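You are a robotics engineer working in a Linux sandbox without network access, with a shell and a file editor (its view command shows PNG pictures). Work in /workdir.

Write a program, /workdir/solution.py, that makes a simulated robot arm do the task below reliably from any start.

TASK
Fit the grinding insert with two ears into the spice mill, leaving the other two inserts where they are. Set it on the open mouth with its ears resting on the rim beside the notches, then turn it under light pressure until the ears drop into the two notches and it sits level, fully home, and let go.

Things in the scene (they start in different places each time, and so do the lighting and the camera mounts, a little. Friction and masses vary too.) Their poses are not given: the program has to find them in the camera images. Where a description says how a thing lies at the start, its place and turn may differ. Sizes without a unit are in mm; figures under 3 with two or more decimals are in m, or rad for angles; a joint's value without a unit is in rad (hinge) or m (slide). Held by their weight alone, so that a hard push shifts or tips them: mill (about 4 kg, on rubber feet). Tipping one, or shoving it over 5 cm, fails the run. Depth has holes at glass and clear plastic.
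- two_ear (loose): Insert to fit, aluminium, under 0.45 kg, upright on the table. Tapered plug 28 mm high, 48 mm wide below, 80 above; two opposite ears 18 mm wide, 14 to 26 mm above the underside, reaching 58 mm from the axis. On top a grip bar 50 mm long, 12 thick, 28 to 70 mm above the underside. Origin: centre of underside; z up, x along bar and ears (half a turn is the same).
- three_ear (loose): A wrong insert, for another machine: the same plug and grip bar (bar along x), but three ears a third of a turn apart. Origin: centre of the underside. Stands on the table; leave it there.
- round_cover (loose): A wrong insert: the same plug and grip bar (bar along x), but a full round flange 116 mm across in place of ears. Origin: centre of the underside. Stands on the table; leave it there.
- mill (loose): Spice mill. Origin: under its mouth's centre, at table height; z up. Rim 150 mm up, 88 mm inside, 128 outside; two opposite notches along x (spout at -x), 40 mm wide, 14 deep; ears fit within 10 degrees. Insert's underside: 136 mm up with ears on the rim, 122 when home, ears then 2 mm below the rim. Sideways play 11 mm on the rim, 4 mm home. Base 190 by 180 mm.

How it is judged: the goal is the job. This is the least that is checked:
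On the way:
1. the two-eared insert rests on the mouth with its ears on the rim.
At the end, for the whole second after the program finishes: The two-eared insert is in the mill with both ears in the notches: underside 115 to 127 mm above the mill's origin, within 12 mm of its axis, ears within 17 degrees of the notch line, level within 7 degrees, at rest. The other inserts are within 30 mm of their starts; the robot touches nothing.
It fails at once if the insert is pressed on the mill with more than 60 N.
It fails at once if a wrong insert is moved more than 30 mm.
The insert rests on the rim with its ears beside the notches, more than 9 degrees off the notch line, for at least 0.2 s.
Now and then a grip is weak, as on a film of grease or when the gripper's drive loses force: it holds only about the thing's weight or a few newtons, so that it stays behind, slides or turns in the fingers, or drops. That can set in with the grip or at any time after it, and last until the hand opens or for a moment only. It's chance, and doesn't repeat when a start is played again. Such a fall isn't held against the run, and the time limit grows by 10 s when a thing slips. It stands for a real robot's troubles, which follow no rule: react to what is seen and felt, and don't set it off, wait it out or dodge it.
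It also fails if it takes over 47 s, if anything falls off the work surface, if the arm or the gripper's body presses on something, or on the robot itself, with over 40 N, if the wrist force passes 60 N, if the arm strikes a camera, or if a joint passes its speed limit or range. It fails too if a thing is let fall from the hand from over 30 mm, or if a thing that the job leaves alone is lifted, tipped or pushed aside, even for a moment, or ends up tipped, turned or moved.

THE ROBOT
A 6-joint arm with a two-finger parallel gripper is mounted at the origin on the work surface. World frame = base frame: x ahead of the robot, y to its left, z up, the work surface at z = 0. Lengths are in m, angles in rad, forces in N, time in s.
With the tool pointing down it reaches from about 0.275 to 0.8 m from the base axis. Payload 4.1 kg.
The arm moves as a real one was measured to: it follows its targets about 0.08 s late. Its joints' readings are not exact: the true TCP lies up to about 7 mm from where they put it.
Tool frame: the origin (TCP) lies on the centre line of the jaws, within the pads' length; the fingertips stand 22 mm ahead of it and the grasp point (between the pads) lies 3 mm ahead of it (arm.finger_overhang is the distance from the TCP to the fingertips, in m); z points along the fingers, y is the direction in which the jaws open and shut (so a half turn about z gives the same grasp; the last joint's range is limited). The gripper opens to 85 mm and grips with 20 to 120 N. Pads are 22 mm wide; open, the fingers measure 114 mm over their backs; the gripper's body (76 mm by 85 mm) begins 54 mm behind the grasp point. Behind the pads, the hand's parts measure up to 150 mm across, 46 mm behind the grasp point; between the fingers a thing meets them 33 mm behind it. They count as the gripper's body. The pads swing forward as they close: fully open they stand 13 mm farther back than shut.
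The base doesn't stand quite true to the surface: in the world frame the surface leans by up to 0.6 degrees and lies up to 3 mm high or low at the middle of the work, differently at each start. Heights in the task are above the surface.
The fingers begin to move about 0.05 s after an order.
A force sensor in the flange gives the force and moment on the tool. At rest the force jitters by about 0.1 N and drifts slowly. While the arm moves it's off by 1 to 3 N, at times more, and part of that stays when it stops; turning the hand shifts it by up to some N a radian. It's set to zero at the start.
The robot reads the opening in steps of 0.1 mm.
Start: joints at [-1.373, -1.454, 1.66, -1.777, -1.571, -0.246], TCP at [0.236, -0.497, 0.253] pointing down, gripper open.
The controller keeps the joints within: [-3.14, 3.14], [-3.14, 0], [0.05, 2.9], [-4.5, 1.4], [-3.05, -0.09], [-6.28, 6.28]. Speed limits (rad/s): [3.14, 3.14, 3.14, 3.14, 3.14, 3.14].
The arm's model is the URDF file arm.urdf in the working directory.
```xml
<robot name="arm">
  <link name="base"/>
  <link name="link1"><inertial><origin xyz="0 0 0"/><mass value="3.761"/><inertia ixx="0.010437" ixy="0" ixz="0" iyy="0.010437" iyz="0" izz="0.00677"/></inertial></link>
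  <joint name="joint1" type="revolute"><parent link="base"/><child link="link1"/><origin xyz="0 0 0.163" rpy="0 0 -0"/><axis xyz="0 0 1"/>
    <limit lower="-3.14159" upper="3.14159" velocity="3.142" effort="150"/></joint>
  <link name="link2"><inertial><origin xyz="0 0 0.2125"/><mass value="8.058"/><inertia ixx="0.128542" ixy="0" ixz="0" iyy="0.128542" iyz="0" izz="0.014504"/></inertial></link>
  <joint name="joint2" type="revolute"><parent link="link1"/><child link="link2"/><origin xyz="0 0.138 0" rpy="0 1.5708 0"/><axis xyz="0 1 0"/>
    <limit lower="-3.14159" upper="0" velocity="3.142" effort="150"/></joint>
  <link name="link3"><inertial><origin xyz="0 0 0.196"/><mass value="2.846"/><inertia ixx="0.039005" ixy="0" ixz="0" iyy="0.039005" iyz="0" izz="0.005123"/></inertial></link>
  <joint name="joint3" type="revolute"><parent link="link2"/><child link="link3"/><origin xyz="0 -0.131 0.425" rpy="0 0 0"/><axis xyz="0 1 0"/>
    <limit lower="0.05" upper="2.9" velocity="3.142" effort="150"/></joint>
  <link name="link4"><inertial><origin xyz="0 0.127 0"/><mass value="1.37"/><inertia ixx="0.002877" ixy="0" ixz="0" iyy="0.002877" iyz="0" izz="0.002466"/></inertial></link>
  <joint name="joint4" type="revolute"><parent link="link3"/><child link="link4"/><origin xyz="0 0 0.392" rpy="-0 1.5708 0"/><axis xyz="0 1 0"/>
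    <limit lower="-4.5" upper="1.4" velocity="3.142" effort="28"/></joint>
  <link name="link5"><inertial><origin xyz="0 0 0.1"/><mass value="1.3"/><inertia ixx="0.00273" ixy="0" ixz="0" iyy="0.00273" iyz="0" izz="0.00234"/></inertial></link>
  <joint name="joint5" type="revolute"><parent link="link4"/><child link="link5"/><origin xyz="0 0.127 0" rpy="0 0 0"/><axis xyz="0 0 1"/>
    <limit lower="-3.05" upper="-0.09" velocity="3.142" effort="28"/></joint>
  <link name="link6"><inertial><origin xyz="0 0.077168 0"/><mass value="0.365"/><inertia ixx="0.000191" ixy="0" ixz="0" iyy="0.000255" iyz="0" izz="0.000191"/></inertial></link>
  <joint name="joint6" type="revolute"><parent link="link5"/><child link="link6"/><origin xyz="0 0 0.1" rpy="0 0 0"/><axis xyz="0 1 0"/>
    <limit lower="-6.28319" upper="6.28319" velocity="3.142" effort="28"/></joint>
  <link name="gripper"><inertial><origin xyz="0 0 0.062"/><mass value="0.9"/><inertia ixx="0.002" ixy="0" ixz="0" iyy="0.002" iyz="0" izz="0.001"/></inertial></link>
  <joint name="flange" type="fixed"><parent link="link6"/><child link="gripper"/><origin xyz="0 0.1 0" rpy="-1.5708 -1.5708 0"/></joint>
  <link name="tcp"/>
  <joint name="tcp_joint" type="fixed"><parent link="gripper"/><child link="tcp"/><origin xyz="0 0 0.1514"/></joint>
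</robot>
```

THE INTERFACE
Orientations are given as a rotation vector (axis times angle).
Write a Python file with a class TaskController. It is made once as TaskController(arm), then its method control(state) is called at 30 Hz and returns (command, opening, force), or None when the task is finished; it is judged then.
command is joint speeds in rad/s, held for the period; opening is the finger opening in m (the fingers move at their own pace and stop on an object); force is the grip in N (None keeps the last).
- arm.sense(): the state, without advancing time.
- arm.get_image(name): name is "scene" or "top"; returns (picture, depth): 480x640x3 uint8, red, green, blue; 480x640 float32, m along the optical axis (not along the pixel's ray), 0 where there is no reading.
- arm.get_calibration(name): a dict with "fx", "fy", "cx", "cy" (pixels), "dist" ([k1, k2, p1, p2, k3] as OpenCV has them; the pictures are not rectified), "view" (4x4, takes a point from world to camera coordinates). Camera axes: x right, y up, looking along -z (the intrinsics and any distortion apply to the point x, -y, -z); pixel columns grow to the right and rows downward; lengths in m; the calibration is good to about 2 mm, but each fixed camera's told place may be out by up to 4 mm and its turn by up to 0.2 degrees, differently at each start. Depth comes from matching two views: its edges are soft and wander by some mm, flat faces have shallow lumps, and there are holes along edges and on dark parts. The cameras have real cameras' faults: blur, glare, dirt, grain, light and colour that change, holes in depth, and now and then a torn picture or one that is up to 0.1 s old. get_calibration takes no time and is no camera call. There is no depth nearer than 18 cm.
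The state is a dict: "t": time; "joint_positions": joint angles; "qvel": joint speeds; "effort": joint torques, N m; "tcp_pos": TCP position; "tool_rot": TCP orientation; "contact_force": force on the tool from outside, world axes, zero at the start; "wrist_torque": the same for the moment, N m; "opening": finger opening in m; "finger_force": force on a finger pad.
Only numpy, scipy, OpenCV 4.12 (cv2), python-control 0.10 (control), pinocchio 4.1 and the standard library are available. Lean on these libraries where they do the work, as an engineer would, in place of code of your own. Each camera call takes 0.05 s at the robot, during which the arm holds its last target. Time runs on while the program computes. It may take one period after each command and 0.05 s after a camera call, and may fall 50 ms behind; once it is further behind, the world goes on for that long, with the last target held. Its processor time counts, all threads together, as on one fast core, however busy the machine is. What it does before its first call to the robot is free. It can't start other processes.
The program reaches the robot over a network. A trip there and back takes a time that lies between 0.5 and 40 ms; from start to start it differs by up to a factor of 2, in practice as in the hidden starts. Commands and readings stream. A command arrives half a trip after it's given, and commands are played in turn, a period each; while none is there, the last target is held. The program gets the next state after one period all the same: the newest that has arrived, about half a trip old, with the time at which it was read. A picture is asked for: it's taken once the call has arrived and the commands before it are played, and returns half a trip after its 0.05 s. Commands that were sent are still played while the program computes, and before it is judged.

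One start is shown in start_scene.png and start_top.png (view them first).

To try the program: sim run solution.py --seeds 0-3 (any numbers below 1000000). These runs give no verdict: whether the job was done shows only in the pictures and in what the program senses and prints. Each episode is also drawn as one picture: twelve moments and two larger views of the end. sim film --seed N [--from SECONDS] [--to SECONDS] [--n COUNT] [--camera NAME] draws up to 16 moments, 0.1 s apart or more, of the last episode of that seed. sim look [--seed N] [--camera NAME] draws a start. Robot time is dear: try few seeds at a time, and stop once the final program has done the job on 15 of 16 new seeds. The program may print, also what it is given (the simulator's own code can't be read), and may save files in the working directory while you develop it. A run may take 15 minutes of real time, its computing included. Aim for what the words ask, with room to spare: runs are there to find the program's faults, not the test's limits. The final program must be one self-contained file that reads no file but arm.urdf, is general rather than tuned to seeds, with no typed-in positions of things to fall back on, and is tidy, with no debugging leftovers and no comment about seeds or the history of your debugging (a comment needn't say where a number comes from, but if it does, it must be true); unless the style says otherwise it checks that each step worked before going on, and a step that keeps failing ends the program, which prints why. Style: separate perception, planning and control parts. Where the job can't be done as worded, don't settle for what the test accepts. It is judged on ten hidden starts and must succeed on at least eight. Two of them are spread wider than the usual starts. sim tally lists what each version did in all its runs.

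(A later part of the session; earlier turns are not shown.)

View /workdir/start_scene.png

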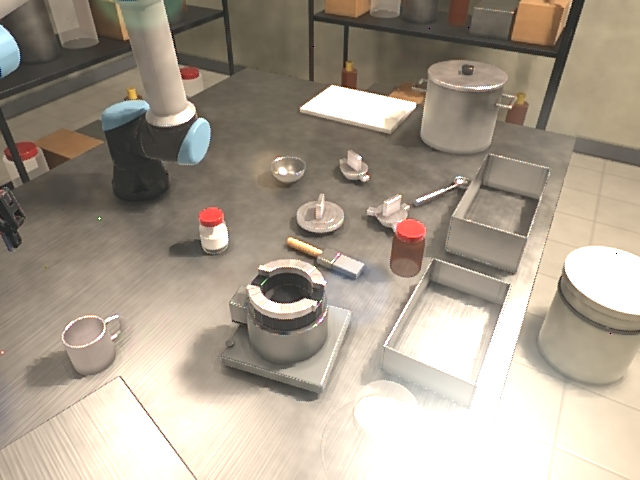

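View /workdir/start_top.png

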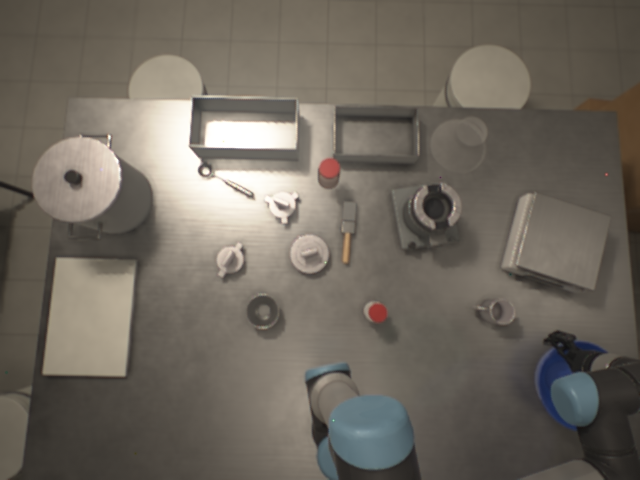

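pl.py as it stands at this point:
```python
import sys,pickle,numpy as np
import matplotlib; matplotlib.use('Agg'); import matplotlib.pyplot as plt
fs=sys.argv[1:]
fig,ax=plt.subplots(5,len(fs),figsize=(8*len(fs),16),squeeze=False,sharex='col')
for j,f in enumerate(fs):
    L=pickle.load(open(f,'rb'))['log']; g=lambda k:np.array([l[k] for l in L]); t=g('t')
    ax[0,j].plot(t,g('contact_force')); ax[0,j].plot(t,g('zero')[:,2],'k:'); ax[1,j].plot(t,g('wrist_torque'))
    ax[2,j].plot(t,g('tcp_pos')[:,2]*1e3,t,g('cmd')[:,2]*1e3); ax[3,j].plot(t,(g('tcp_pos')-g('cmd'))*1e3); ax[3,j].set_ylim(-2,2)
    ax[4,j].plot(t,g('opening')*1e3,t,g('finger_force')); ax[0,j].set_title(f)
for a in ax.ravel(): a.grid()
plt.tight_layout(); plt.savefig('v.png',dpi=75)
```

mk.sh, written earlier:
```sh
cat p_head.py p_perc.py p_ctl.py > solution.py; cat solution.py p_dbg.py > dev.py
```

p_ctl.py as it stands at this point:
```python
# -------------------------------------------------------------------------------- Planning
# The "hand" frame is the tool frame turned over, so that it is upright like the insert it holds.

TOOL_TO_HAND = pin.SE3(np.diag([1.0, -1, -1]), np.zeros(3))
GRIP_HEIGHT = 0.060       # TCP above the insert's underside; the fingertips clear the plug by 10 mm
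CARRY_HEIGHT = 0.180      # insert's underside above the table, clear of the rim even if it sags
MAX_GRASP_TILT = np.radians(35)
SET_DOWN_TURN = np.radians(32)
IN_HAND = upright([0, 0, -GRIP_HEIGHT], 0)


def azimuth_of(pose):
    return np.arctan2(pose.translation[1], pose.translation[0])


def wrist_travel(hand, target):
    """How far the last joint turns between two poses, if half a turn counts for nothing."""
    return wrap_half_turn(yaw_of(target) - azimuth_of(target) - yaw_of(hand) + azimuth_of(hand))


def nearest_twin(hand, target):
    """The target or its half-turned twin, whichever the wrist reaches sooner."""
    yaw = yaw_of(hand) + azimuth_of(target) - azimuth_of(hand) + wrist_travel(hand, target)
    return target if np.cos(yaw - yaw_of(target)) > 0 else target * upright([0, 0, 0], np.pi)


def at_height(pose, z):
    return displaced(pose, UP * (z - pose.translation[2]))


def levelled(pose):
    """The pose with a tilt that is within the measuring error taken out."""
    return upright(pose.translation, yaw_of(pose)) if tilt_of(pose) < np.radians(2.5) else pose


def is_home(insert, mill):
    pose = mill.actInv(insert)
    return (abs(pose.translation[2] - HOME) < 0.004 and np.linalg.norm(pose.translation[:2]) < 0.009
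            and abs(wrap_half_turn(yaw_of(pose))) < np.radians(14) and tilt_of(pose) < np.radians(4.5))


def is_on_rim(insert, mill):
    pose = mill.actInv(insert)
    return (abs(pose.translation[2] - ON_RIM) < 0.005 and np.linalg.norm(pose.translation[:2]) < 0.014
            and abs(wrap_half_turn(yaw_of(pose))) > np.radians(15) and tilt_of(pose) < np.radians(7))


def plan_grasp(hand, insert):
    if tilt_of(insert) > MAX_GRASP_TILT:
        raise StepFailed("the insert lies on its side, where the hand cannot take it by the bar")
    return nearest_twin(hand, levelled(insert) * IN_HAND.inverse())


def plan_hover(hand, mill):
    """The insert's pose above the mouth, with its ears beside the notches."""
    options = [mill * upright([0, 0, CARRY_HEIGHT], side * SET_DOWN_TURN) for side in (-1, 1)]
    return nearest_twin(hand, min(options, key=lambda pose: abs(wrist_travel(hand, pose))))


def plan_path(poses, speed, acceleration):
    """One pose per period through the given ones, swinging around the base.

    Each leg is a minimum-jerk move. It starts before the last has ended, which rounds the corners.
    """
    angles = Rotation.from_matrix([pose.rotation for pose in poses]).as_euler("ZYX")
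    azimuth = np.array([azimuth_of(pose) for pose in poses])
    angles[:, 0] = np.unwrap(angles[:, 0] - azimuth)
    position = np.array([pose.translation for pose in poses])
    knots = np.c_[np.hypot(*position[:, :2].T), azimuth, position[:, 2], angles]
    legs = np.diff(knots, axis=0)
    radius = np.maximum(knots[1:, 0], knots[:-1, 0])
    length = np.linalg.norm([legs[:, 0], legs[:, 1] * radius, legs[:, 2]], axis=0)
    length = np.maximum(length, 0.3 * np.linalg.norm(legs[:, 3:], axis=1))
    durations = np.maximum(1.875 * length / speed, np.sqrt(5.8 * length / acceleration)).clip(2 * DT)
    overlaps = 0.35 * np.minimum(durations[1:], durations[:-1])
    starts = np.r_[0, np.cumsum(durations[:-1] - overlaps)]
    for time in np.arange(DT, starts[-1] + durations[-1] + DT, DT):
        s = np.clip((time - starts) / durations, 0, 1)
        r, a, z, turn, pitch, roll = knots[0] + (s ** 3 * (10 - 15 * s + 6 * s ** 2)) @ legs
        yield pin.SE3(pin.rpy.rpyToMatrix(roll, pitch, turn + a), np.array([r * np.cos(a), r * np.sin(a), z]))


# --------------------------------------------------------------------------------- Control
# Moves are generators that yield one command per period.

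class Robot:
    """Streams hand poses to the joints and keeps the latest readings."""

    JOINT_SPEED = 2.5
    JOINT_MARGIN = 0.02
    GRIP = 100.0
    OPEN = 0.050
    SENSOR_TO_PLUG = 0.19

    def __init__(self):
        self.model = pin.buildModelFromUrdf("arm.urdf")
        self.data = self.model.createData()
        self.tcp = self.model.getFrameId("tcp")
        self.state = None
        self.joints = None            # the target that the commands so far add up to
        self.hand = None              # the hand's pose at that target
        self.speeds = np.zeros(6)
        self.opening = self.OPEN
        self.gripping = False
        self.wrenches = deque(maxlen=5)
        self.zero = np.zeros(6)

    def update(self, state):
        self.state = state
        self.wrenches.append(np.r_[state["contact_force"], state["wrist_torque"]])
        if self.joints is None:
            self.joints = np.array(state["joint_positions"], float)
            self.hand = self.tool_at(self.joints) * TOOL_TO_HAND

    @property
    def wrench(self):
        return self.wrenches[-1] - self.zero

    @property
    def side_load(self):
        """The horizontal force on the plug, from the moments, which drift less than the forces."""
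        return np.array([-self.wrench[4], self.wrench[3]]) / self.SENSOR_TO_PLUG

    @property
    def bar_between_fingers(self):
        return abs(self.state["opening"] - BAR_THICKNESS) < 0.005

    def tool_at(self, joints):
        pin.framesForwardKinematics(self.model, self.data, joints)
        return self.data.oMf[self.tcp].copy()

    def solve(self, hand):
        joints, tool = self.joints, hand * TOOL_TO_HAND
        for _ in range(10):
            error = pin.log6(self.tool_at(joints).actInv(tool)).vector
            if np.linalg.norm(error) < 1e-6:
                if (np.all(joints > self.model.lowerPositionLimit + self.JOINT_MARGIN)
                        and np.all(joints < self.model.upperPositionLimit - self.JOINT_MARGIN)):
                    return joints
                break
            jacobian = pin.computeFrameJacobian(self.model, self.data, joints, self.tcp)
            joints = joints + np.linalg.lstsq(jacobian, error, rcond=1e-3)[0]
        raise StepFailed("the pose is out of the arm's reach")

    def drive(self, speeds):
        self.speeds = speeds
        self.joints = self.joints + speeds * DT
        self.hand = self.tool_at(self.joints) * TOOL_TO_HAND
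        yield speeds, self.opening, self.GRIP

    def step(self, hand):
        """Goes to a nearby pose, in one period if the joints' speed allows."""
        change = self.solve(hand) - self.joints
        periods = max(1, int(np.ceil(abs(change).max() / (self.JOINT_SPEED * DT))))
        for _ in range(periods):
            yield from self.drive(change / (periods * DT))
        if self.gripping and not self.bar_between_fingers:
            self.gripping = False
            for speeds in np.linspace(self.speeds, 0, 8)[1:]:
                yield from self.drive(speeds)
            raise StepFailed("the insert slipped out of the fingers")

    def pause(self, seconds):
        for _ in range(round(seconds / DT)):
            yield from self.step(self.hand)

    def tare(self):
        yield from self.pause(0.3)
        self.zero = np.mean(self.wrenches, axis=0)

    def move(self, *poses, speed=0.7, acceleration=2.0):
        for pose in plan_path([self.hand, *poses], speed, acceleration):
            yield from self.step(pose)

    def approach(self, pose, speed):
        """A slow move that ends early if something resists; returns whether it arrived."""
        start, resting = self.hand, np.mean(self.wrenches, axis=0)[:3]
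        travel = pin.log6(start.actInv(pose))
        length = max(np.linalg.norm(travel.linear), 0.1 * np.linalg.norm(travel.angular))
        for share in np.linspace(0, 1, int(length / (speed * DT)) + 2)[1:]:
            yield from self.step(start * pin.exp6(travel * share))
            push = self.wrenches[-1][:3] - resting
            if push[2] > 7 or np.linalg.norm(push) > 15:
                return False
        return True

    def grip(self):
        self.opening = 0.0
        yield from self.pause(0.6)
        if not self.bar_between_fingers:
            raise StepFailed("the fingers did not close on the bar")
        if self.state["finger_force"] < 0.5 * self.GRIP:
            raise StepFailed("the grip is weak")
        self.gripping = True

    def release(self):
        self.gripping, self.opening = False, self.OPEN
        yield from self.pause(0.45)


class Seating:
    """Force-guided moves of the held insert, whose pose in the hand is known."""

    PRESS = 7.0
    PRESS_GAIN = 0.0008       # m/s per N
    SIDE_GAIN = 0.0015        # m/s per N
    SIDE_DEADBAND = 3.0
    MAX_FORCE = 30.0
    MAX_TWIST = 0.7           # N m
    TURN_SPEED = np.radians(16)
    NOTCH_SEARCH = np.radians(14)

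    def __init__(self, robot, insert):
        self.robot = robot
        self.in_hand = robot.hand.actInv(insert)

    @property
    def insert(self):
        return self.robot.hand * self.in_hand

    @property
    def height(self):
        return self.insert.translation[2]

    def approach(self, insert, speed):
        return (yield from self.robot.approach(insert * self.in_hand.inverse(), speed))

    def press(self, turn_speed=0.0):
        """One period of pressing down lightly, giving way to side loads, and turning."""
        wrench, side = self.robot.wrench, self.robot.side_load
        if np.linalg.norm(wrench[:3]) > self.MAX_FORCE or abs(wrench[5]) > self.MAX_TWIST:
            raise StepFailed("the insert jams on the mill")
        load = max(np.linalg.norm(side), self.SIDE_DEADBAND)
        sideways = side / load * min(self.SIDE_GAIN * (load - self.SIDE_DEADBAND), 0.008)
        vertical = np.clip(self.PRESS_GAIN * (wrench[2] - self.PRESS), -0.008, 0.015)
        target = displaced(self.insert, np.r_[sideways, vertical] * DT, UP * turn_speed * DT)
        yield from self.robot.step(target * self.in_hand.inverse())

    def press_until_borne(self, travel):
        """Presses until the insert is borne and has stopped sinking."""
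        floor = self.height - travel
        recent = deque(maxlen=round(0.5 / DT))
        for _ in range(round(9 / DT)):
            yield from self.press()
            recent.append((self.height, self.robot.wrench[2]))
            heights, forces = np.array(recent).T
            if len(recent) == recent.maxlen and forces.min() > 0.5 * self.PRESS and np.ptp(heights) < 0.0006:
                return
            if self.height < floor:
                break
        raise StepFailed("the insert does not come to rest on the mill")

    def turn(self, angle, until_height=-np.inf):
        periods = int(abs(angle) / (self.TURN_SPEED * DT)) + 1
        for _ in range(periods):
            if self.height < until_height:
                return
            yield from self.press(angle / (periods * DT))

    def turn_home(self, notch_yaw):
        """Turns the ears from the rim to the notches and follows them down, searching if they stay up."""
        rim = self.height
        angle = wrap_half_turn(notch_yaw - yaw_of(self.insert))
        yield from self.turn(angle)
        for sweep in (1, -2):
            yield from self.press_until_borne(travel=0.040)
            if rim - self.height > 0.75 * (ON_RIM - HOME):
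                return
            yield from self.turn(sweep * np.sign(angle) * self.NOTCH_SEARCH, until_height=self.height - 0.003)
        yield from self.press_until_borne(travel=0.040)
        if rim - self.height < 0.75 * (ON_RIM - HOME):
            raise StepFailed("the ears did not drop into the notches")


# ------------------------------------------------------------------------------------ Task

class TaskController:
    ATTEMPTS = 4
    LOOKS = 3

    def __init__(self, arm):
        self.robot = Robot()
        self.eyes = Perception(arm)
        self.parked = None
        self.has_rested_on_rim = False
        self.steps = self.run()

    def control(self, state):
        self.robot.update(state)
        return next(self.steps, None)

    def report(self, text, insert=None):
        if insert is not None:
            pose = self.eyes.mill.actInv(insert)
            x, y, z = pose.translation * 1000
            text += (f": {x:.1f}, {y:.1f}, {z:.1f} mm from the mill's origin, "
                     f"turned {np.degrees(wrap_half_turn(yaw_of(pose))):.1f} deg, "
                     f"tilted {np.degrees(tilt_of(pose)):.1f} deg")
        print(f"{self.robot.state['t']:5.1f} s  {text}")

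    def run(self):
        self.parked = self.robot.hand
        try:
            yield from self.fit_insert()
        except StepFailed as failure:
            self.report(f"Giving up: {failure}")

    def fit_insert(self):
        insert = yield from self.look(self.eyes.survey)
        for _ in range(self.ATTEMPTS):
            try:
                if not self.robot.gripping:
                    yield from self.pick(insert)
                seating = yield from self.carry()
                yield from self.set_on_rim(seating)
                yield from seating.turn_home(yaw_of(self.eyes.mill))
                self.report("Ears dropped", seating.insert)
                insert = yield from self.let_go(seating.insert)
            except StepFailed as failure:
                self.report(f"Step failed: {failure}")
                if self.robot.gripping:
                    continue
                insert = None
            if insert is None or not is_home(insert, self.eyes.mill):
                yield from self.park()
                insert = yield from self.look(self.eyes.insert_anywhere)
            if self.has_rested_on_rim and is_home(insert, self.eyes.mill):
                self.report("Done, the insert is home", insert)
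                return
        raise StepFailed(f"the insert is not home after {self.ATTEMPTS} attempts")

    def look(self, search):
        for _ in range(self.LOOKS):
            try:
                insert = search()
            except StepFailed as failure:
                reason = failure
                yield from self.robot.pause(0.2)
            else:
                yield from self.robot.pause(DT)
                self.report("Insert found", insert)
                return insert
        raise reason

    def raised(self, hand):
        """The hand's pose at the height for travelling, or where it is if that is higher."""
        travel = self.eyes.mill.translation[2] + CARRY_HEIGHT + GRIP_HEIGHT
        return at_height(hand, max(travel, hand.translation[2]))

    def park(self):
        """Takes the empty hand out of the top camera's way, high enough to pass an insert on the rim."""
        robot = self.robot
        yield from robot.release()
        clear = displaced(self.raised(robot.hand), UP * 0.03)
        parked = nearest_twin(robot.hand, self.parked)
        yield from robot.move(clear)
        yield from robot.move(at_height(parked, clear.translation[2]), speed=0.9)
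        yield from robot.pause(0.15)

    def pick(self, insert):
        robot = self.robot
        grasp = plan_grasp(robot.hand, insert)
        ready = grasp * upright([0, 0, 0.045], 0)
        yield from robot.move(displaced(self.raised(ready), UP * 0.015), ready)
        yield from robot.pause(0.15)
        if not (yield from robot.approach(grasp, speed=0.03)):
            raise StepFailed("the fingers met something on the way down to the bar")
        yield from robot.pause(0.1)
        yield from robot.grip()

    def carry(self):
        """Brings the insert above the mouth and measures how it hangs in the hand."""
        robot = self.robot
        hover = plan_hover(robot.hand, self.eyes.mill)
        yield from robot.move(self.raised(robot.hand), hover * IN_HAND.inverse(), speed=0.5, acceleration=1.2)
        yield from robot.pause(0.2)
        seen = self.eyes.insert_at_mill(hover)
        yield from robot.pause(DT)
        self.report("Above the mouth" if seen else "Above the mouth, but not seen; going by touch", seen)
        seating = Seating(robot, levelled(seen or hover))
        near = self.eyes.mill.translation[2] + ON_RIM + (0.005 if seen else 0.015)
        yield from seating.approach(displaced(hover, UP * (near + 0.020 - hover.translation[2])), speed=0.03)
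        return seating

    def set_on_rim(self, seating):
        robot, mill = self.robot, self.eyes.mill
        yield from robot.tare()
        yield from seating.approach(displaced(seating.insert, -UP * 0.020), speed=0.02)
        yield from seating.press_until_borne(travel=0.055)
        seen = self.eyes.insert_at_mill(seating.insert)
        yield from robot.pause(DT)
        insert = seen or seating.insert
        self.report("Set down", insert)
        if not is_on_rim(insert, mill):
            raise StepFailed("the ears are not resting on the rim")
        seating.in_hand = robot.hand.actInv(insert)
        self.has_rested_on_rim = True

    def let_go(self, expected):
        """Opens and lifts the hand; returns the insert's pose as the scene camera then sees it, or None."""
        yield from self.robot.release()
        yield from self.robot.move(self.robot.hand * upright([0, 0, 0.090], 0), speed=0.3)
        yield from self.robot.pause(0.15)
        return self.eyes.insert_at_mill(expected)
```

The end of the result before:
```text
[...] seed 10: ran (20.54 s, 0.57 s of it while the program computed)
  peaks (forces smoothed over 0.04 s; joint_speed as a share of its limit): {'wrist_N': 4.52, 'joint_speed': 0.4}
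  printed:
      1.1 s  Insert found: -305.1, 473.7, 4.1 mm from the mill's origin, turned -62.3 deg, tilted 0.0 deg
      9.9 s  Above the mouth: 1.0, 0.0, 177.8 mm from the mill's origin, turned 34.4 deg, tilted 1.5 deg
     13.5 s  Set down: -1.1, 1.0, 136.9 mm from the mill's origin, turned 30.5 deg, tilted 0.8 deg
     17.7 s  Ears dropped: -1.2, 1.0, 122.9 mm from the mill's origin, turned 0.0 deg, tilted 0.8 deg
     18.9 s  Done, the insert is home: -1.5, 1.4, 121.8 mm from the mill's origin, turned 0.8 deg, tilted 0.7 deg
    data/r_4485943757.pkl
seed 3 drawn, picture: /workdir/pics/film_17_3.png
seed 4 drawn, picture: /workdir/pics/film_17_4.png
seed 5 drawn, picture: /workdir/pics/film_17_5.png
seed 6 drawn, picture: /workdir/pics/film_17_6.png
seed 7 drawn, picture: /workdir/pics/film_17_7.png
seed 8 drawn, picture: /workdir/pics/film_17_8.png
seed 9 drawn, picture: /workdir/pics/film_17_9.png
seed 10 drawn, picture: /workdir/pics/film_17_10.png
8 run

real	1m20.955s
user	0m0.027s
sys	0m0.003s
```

```bash
cd /workdir; python3 pl.py data/r_4492834499.pkl data/r_4452159138.pkl data/r_4479150784.pkl; sim film --seed 9 --from 12 --to 19 --n 12
```

View /workdir/v.png

```text
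picture: /workdir/pics/part_0_9.png
```

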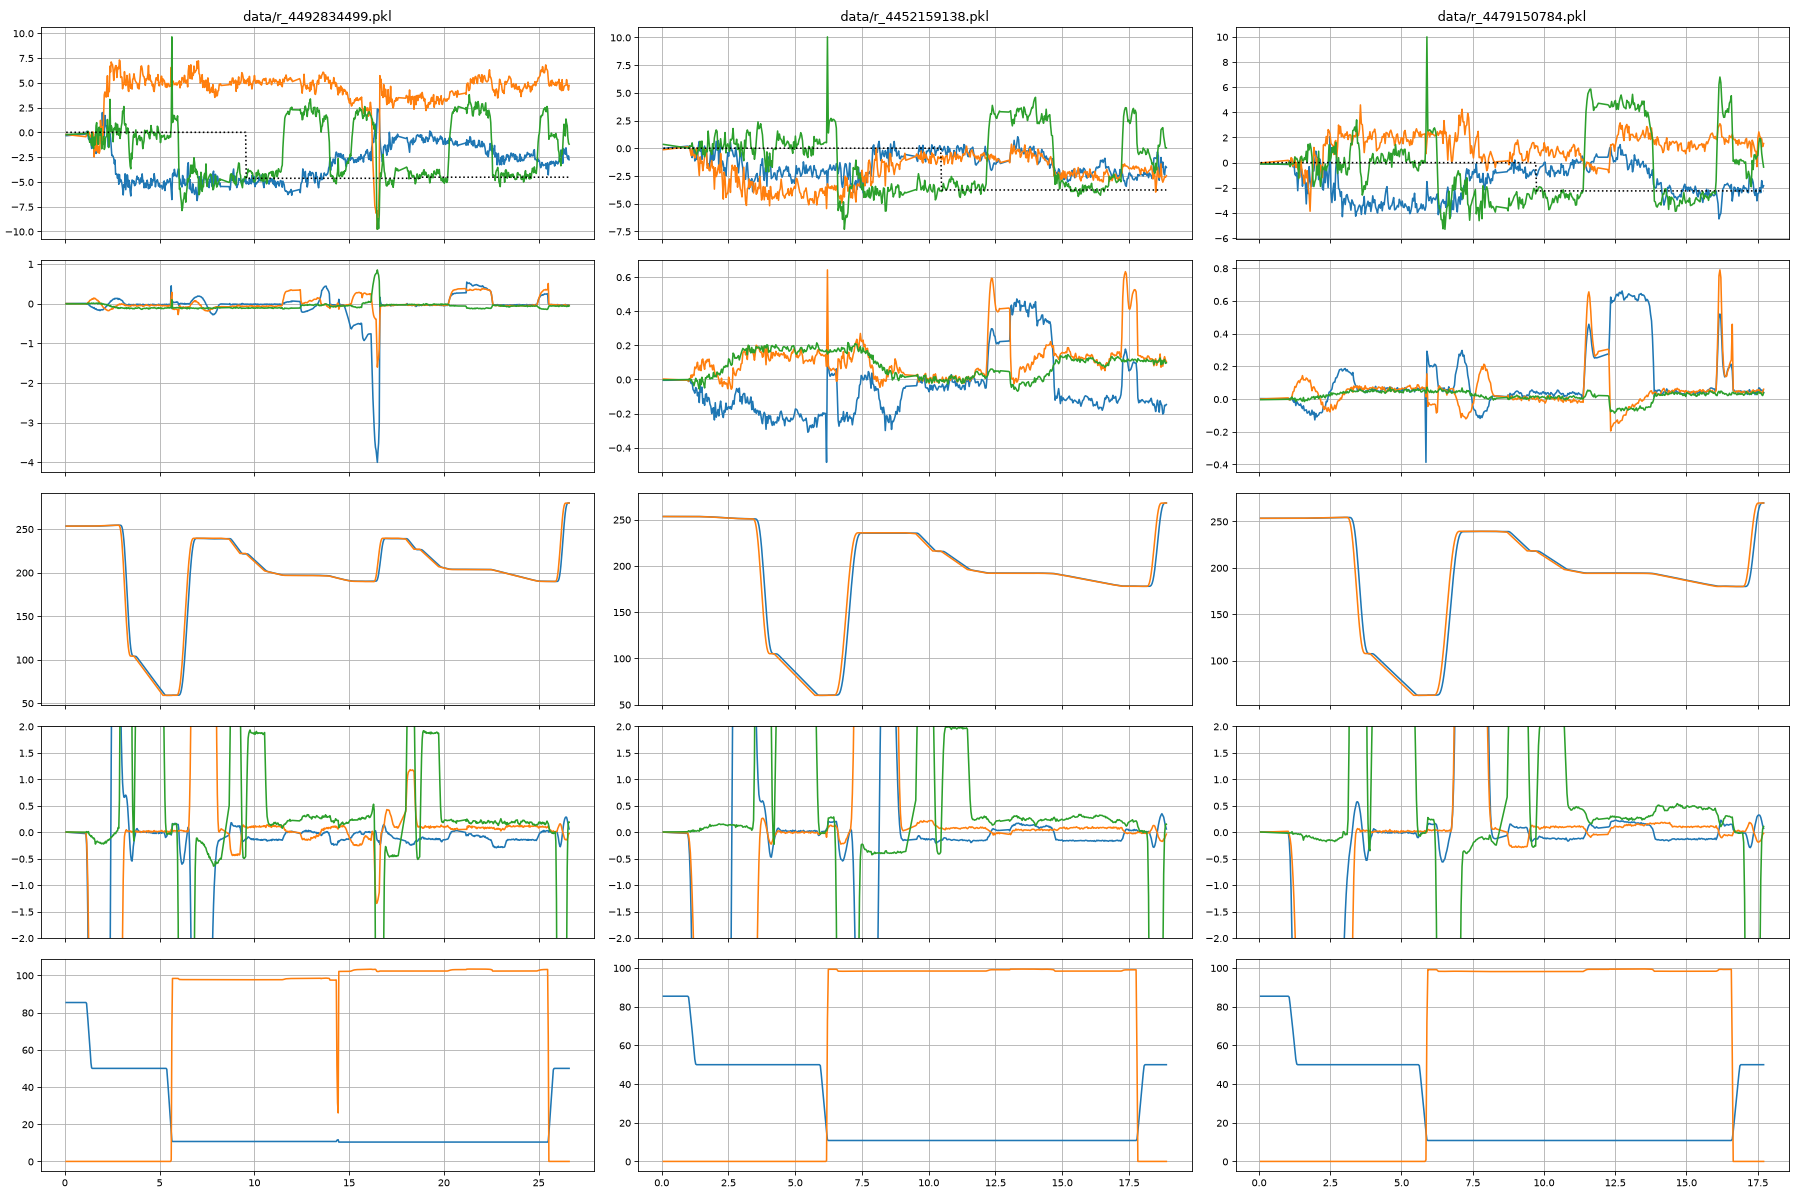

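```bash
cd /workdir; python3 - <<'E'
s=open('p_ctl.py').read()
def rep(a,b):
    global s
    assert a in s,a
    s=s.replace(a,b)
rep('''def is_home(''','''def pose_in_hand(hand, seen):
    """The insert's pose in the hand. Between flat pads it can only swing about the jaws' axis."""
    pose = hand.actInv(seen)
    swing = np.arctan2(pose.rotation[0, 2], pose.rotation[2, 2])
    return pin.SE3(pin.rpy.rpyToMatrix(0.0, swing if abs(swing) > TILT_NOISE else 0.0, 0.0), pose.translation)


def is_home(''')
rep('tilt_of(pose) < np.radians(2.5) else','tilt_of(pose) < TILT_NOISE else')
rep('MAX_GRASP_TILT = np.radians(35)\n','MAX_GRASP_TILT = np.radians(35)\nTILT_NOISE = np.radians(3)\n')
rep('''    def __init__(self, robot, insert):
        self.robot = robot
        self.in_hand = robot.hand.actInv(insert)
''','''    def __init__(self, robot):
        self.robot = robot
        self.in_hand = IN_HAND
''')
rep('''    NOTCH_SEARCH = np.radians(14)
''','')
rep('''    MAX_TWIST = 0.7           # N m
''','''    STOP_TWIST = 0.4          # N m, more than friction on the rim gives
''')
rep(' or abs(wrench[5]) > self.MAX_TWIST','')
a=s.index('    def turn(self'); b=s.index('# -----',a)
s=s[:a]+'''    def turn_to(self, yaw):
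        """Turns the ears to a line under light pressure, stopping early if they meet a wall."""
        angle = wrap_half_turn(yaw - yaw_of(self.insert))
        periods = int(abs(angle) / (self.TURN_SPEED * DT)) + 1
        for _ in range(periods):
            if -np.sign(angle) * self.robot.wrench[5] > self.STOP_TWIST:
                return
            yield from self.press(angle / (periods * DT))


'''+s[b:]
rep('''                yield from seating.turn_home(yaw_of(self.eyes.mill))
                self.report("Ears dropped", seating.insert)
''','''                yield from self.turn_home(seating)
''')
a=s.index('    def carry(self'); b=s.index('    def let_go')
s=s[:a]+'''    def check_hold(self, seating, step):
        """Looks how the insert sits in the hand and returns its pose; if unseen, the pose last known."""
        seen = self.eyes.insert_at_mill(seating.insert)
        if seen is not None:
            seating.in_hand = pose_in_hand(self.robot.hand, seen)
        yield from self.robot.pause(DT)
        self.report(step if seen is not None else step + " (not seen, going by touch)", seating.insert)
        return seating.insert

    def carry(self, hover):
        robot = self.robot
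        yield from robot.move(self.raised(robot.hand), hover * IN_HAND.inverse(), speed=0.5, acceleration=1.2)
        yield from robot.tare()

    def set_on_rim(self, seating, hover):
        mill = self.eyes.mill
        yield from self.check_hold(seating, "Above the mouth")
        rim = mill.translation[2] + ON_RIM
        if (yield from seating.approach(at_height(hover, rim + 0.025), speed=0.03)):
            yield from seating.approach(at_height(hover, rim + 0.005), speed=0.018)
        yield from seating.press_until_borne(travel=0.050)
        insert = yield from self.check_hold(seating, "Set down")
        if not is_on_rim(insert, mill):
            raise StepFailed("the ears are not resting on the rim")
        self.has_rested_on_rim = True

    def turn_home(self, seating):
        """Turns the ears to the notches and follows them down; tries to either side if they stay up."""
        mill = self.eyes.mill
        for aside in np.radians([0, 9, -9]):
            yield from seating.turn_to(yaw_of(mill) + aside)
            yield from seating.press_until_borne(travel=0.040)
            insert = yield from self.check_hold(seating, "Turned")
            if mill.actInv(insert).translation[2] < (HOME + ON_RIM) / 2:
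                return
        raise StepFailed("the ears did not drop into the notches")

'''+s[b:]
rep('''                seating = yield from self.carry()
                yield from self.set_on_rim(seating)
''','''                hover = plan_hover(self.robot.hand, self.eyes.mill)
                yield from self.carry(hover)
                seating = Seating(self.robot)
                yield from self.set_on_rim(seating, hover)
''')
open('p_ctl.py','w').write(s)
E
cat > p_inj.py <<'E'

_B2=TaskController
class TaskController(_B2):
    def __init__(s,arm):
        super().__init__(arm); s.t0=None
        s.delay=DELAYS[int(abs(arm.get_calibration('top')['view'][0,3])*1e7)%len(DELAYS)]; print('inject after',s.delay)
    def control(s,st):
        c=super().control(st)
        if c is None: return c
        if s.t0 is None and s.robot.gripping: s.t0=st['t']
        if s.t0 is not None and 0<=st['t']-s.t0-s.delay<0.25: return c[0],0.0135,c[2]
        return c
E
sh mk.sh; (cat dev.py; echo "DELAYS=[1.3,1.7]"; cat p_inj.py) > inj.py; sim run inj.py --seeds 11-13
```

```text
seed 11: ran (28.35 s, 0.84 s of it while the program computed)
  peaks (forces smoothed over 0.04 s; joint_speed as a share of its limit): {'wrist_N': 4.75, 'joint_speed': 0.4}
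  printed:
    inject after 1.3
      1.1 s  Insert found: 7.8, 399.0, -1.0 mm from the mill's origin, turned -65.8 deg, tilted 0.0 deg
      8.2 s  Step failed: the insert slipped out of the fingers
     10.9 s  Insert found: 35.7, 190.3, -0.4 mm from the mill's origin, turned 67.8 deg, tilted 2.6 deg
     17.6 s  Above the mouth: -2.3, 1.0, 183.0 mm from the mill's origin, turned 32.0 deg, tilted 0.0 deg
     20.7 s  Set down: -0.0, -0.9, 139.1 mm from the mill's origin, turned 32.0 deg, tilted 0.0 deg
     25.5 s  Turned: -0.1, -2.8, 124.9 mm from the mill's origin, turned 0.0 deg, tilted 0.0 deg
     26.7 s  Done, the insert is home: -1.3, -1.6, 122.4 mm from the mill's origin, turned 2.4 deg, tilted 0.2 deg
    data/r_4579799684.pkl
seed 12: ran (27.28 s, 0.88 s of it while the program computed)
  peaks (forces smoothed over 0.04 s; joint_speed as a share of its limit): {'wrist_N': 6.21, 'joint_speed': 0.4}
  printed:
    inject after 1.7
      1.1 s  Insert found: -54.0, 210.4, -0.3 mm from the mill's origin, turned 78.3 deg, tilted 0.0 deg
      8.2 s  Above the mouth: -7.1, 1.7, 136.9 mm from the mill's origin, turned 32.0 deg, tilted 0.0 deg
      8.6 s  Step failed: the insert slipped out of the fingers
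     11.3 s  Insert found: -3.1, 3.3, 135.4 mm from the mill's origin, turned 33.1 deg, tilted 1.4 deg
     16.4 s  Above the mouth: -2.7, 1.8, 180.9 mm from the mill's origin, turned 32.0 deg, tilted 0.0 deg
     19.9 s  Set down: 0.1, -0.2, 136.3 mm from the mill's origin, turned 32.0 deg, tilted 0.0 deg
     24.4 s  Turned: -2.8, 0.8, 122.4 mm from the mill's origin, turned 0.0 deg, tilted 0.0 deg
     25.6 s  Done, the insert is home: -2.1, 1.8, 121.0 mm from the mill's origin, turned 1.5 deg, tilted 0.7 deg
    data/r_4581505143.pkl
seed 13: ran (17.06 s, 1.15 s of it while the program computed)
  peaks (forces smoothed over 0.04 s; joint_speed as a share of its limit): {'wrist_N': 4.13, 'joint_speed': 0.43}
  printed:
    inject after 1.3
      1.0 s  Insert found: -179.3, 340.8, 1.2 mm from the mill's origin, turned -59.5 deg, tilted 0.0 deg
      8.1 s  Step failed: the insert slipped out of the fingers
     10.8 s  Insert found: 104.6, 111.1, 48.5 mm from the mill's origin, turned 8.6 deg, tilted 127.9 deg
     10.8 s  Step failed: the insert lies on its side, where the hand cannot take it by the bar
     12.4 s  Insert found: 104.7, 110.6, 48.3 mm from the mill's origin, turned 8.0 deg, tilted 127.9 deg
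     12.4 s  Step failed: the insert lies on its side, where the hand cannot take it by the bar
     14.1 s  Insert found: 105.1, 111.0, 48.6 mm from the mill's origin, turned 8.8 deg, tilted 127.3 deg
     14.1 s  Step failed: the insert lies on its side, where the hand cannot take it by the bar
     15.8 s  Insert found: 105.3, 110.8, 48.7 mm from the mill's origin, turned 8.8 deg, tilted 127.2 deg
     15.8 s  Giving up: the insert is not home after 4 attempts
    data/r_4575422996.pkl
seed 11 drawn, picture: /workdir/pics/film_20_11.png
seed 12 drawn, picture: /workdir/pics/film_20_12.png
seed 13 drawn, picture: /workdir/pics/film_20_13.png
3 run
```

View /workdir/pics/film_20_13.png

```bash
cd /workdir; sim film --seed 13 --from 7 --to 8.6 --n 12 --camera scene
```

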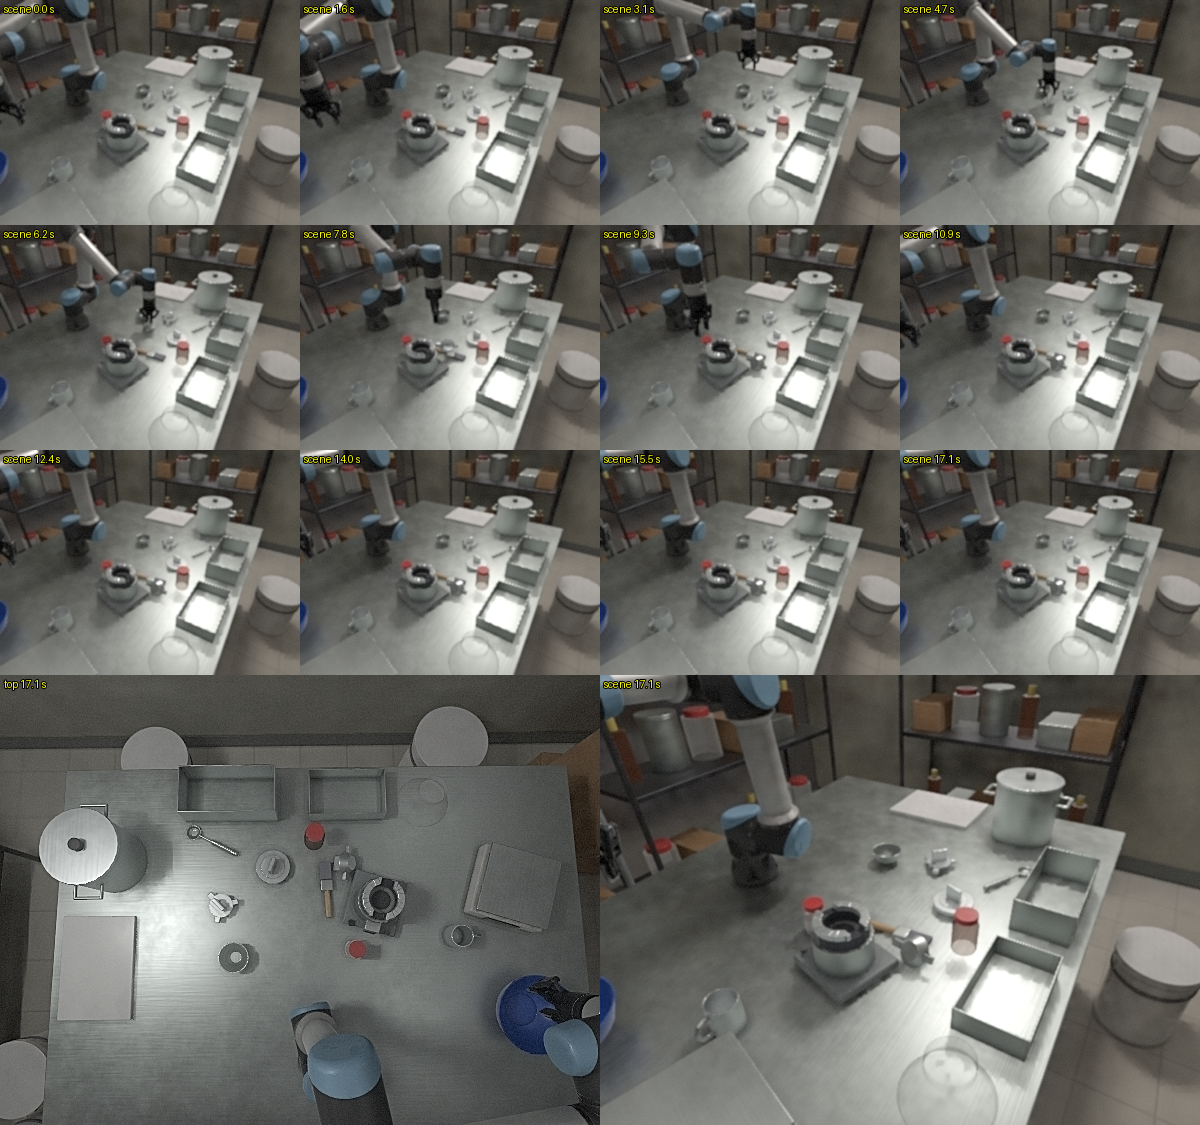

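```text
picture: /workdir/pics/part_1_13.png
```

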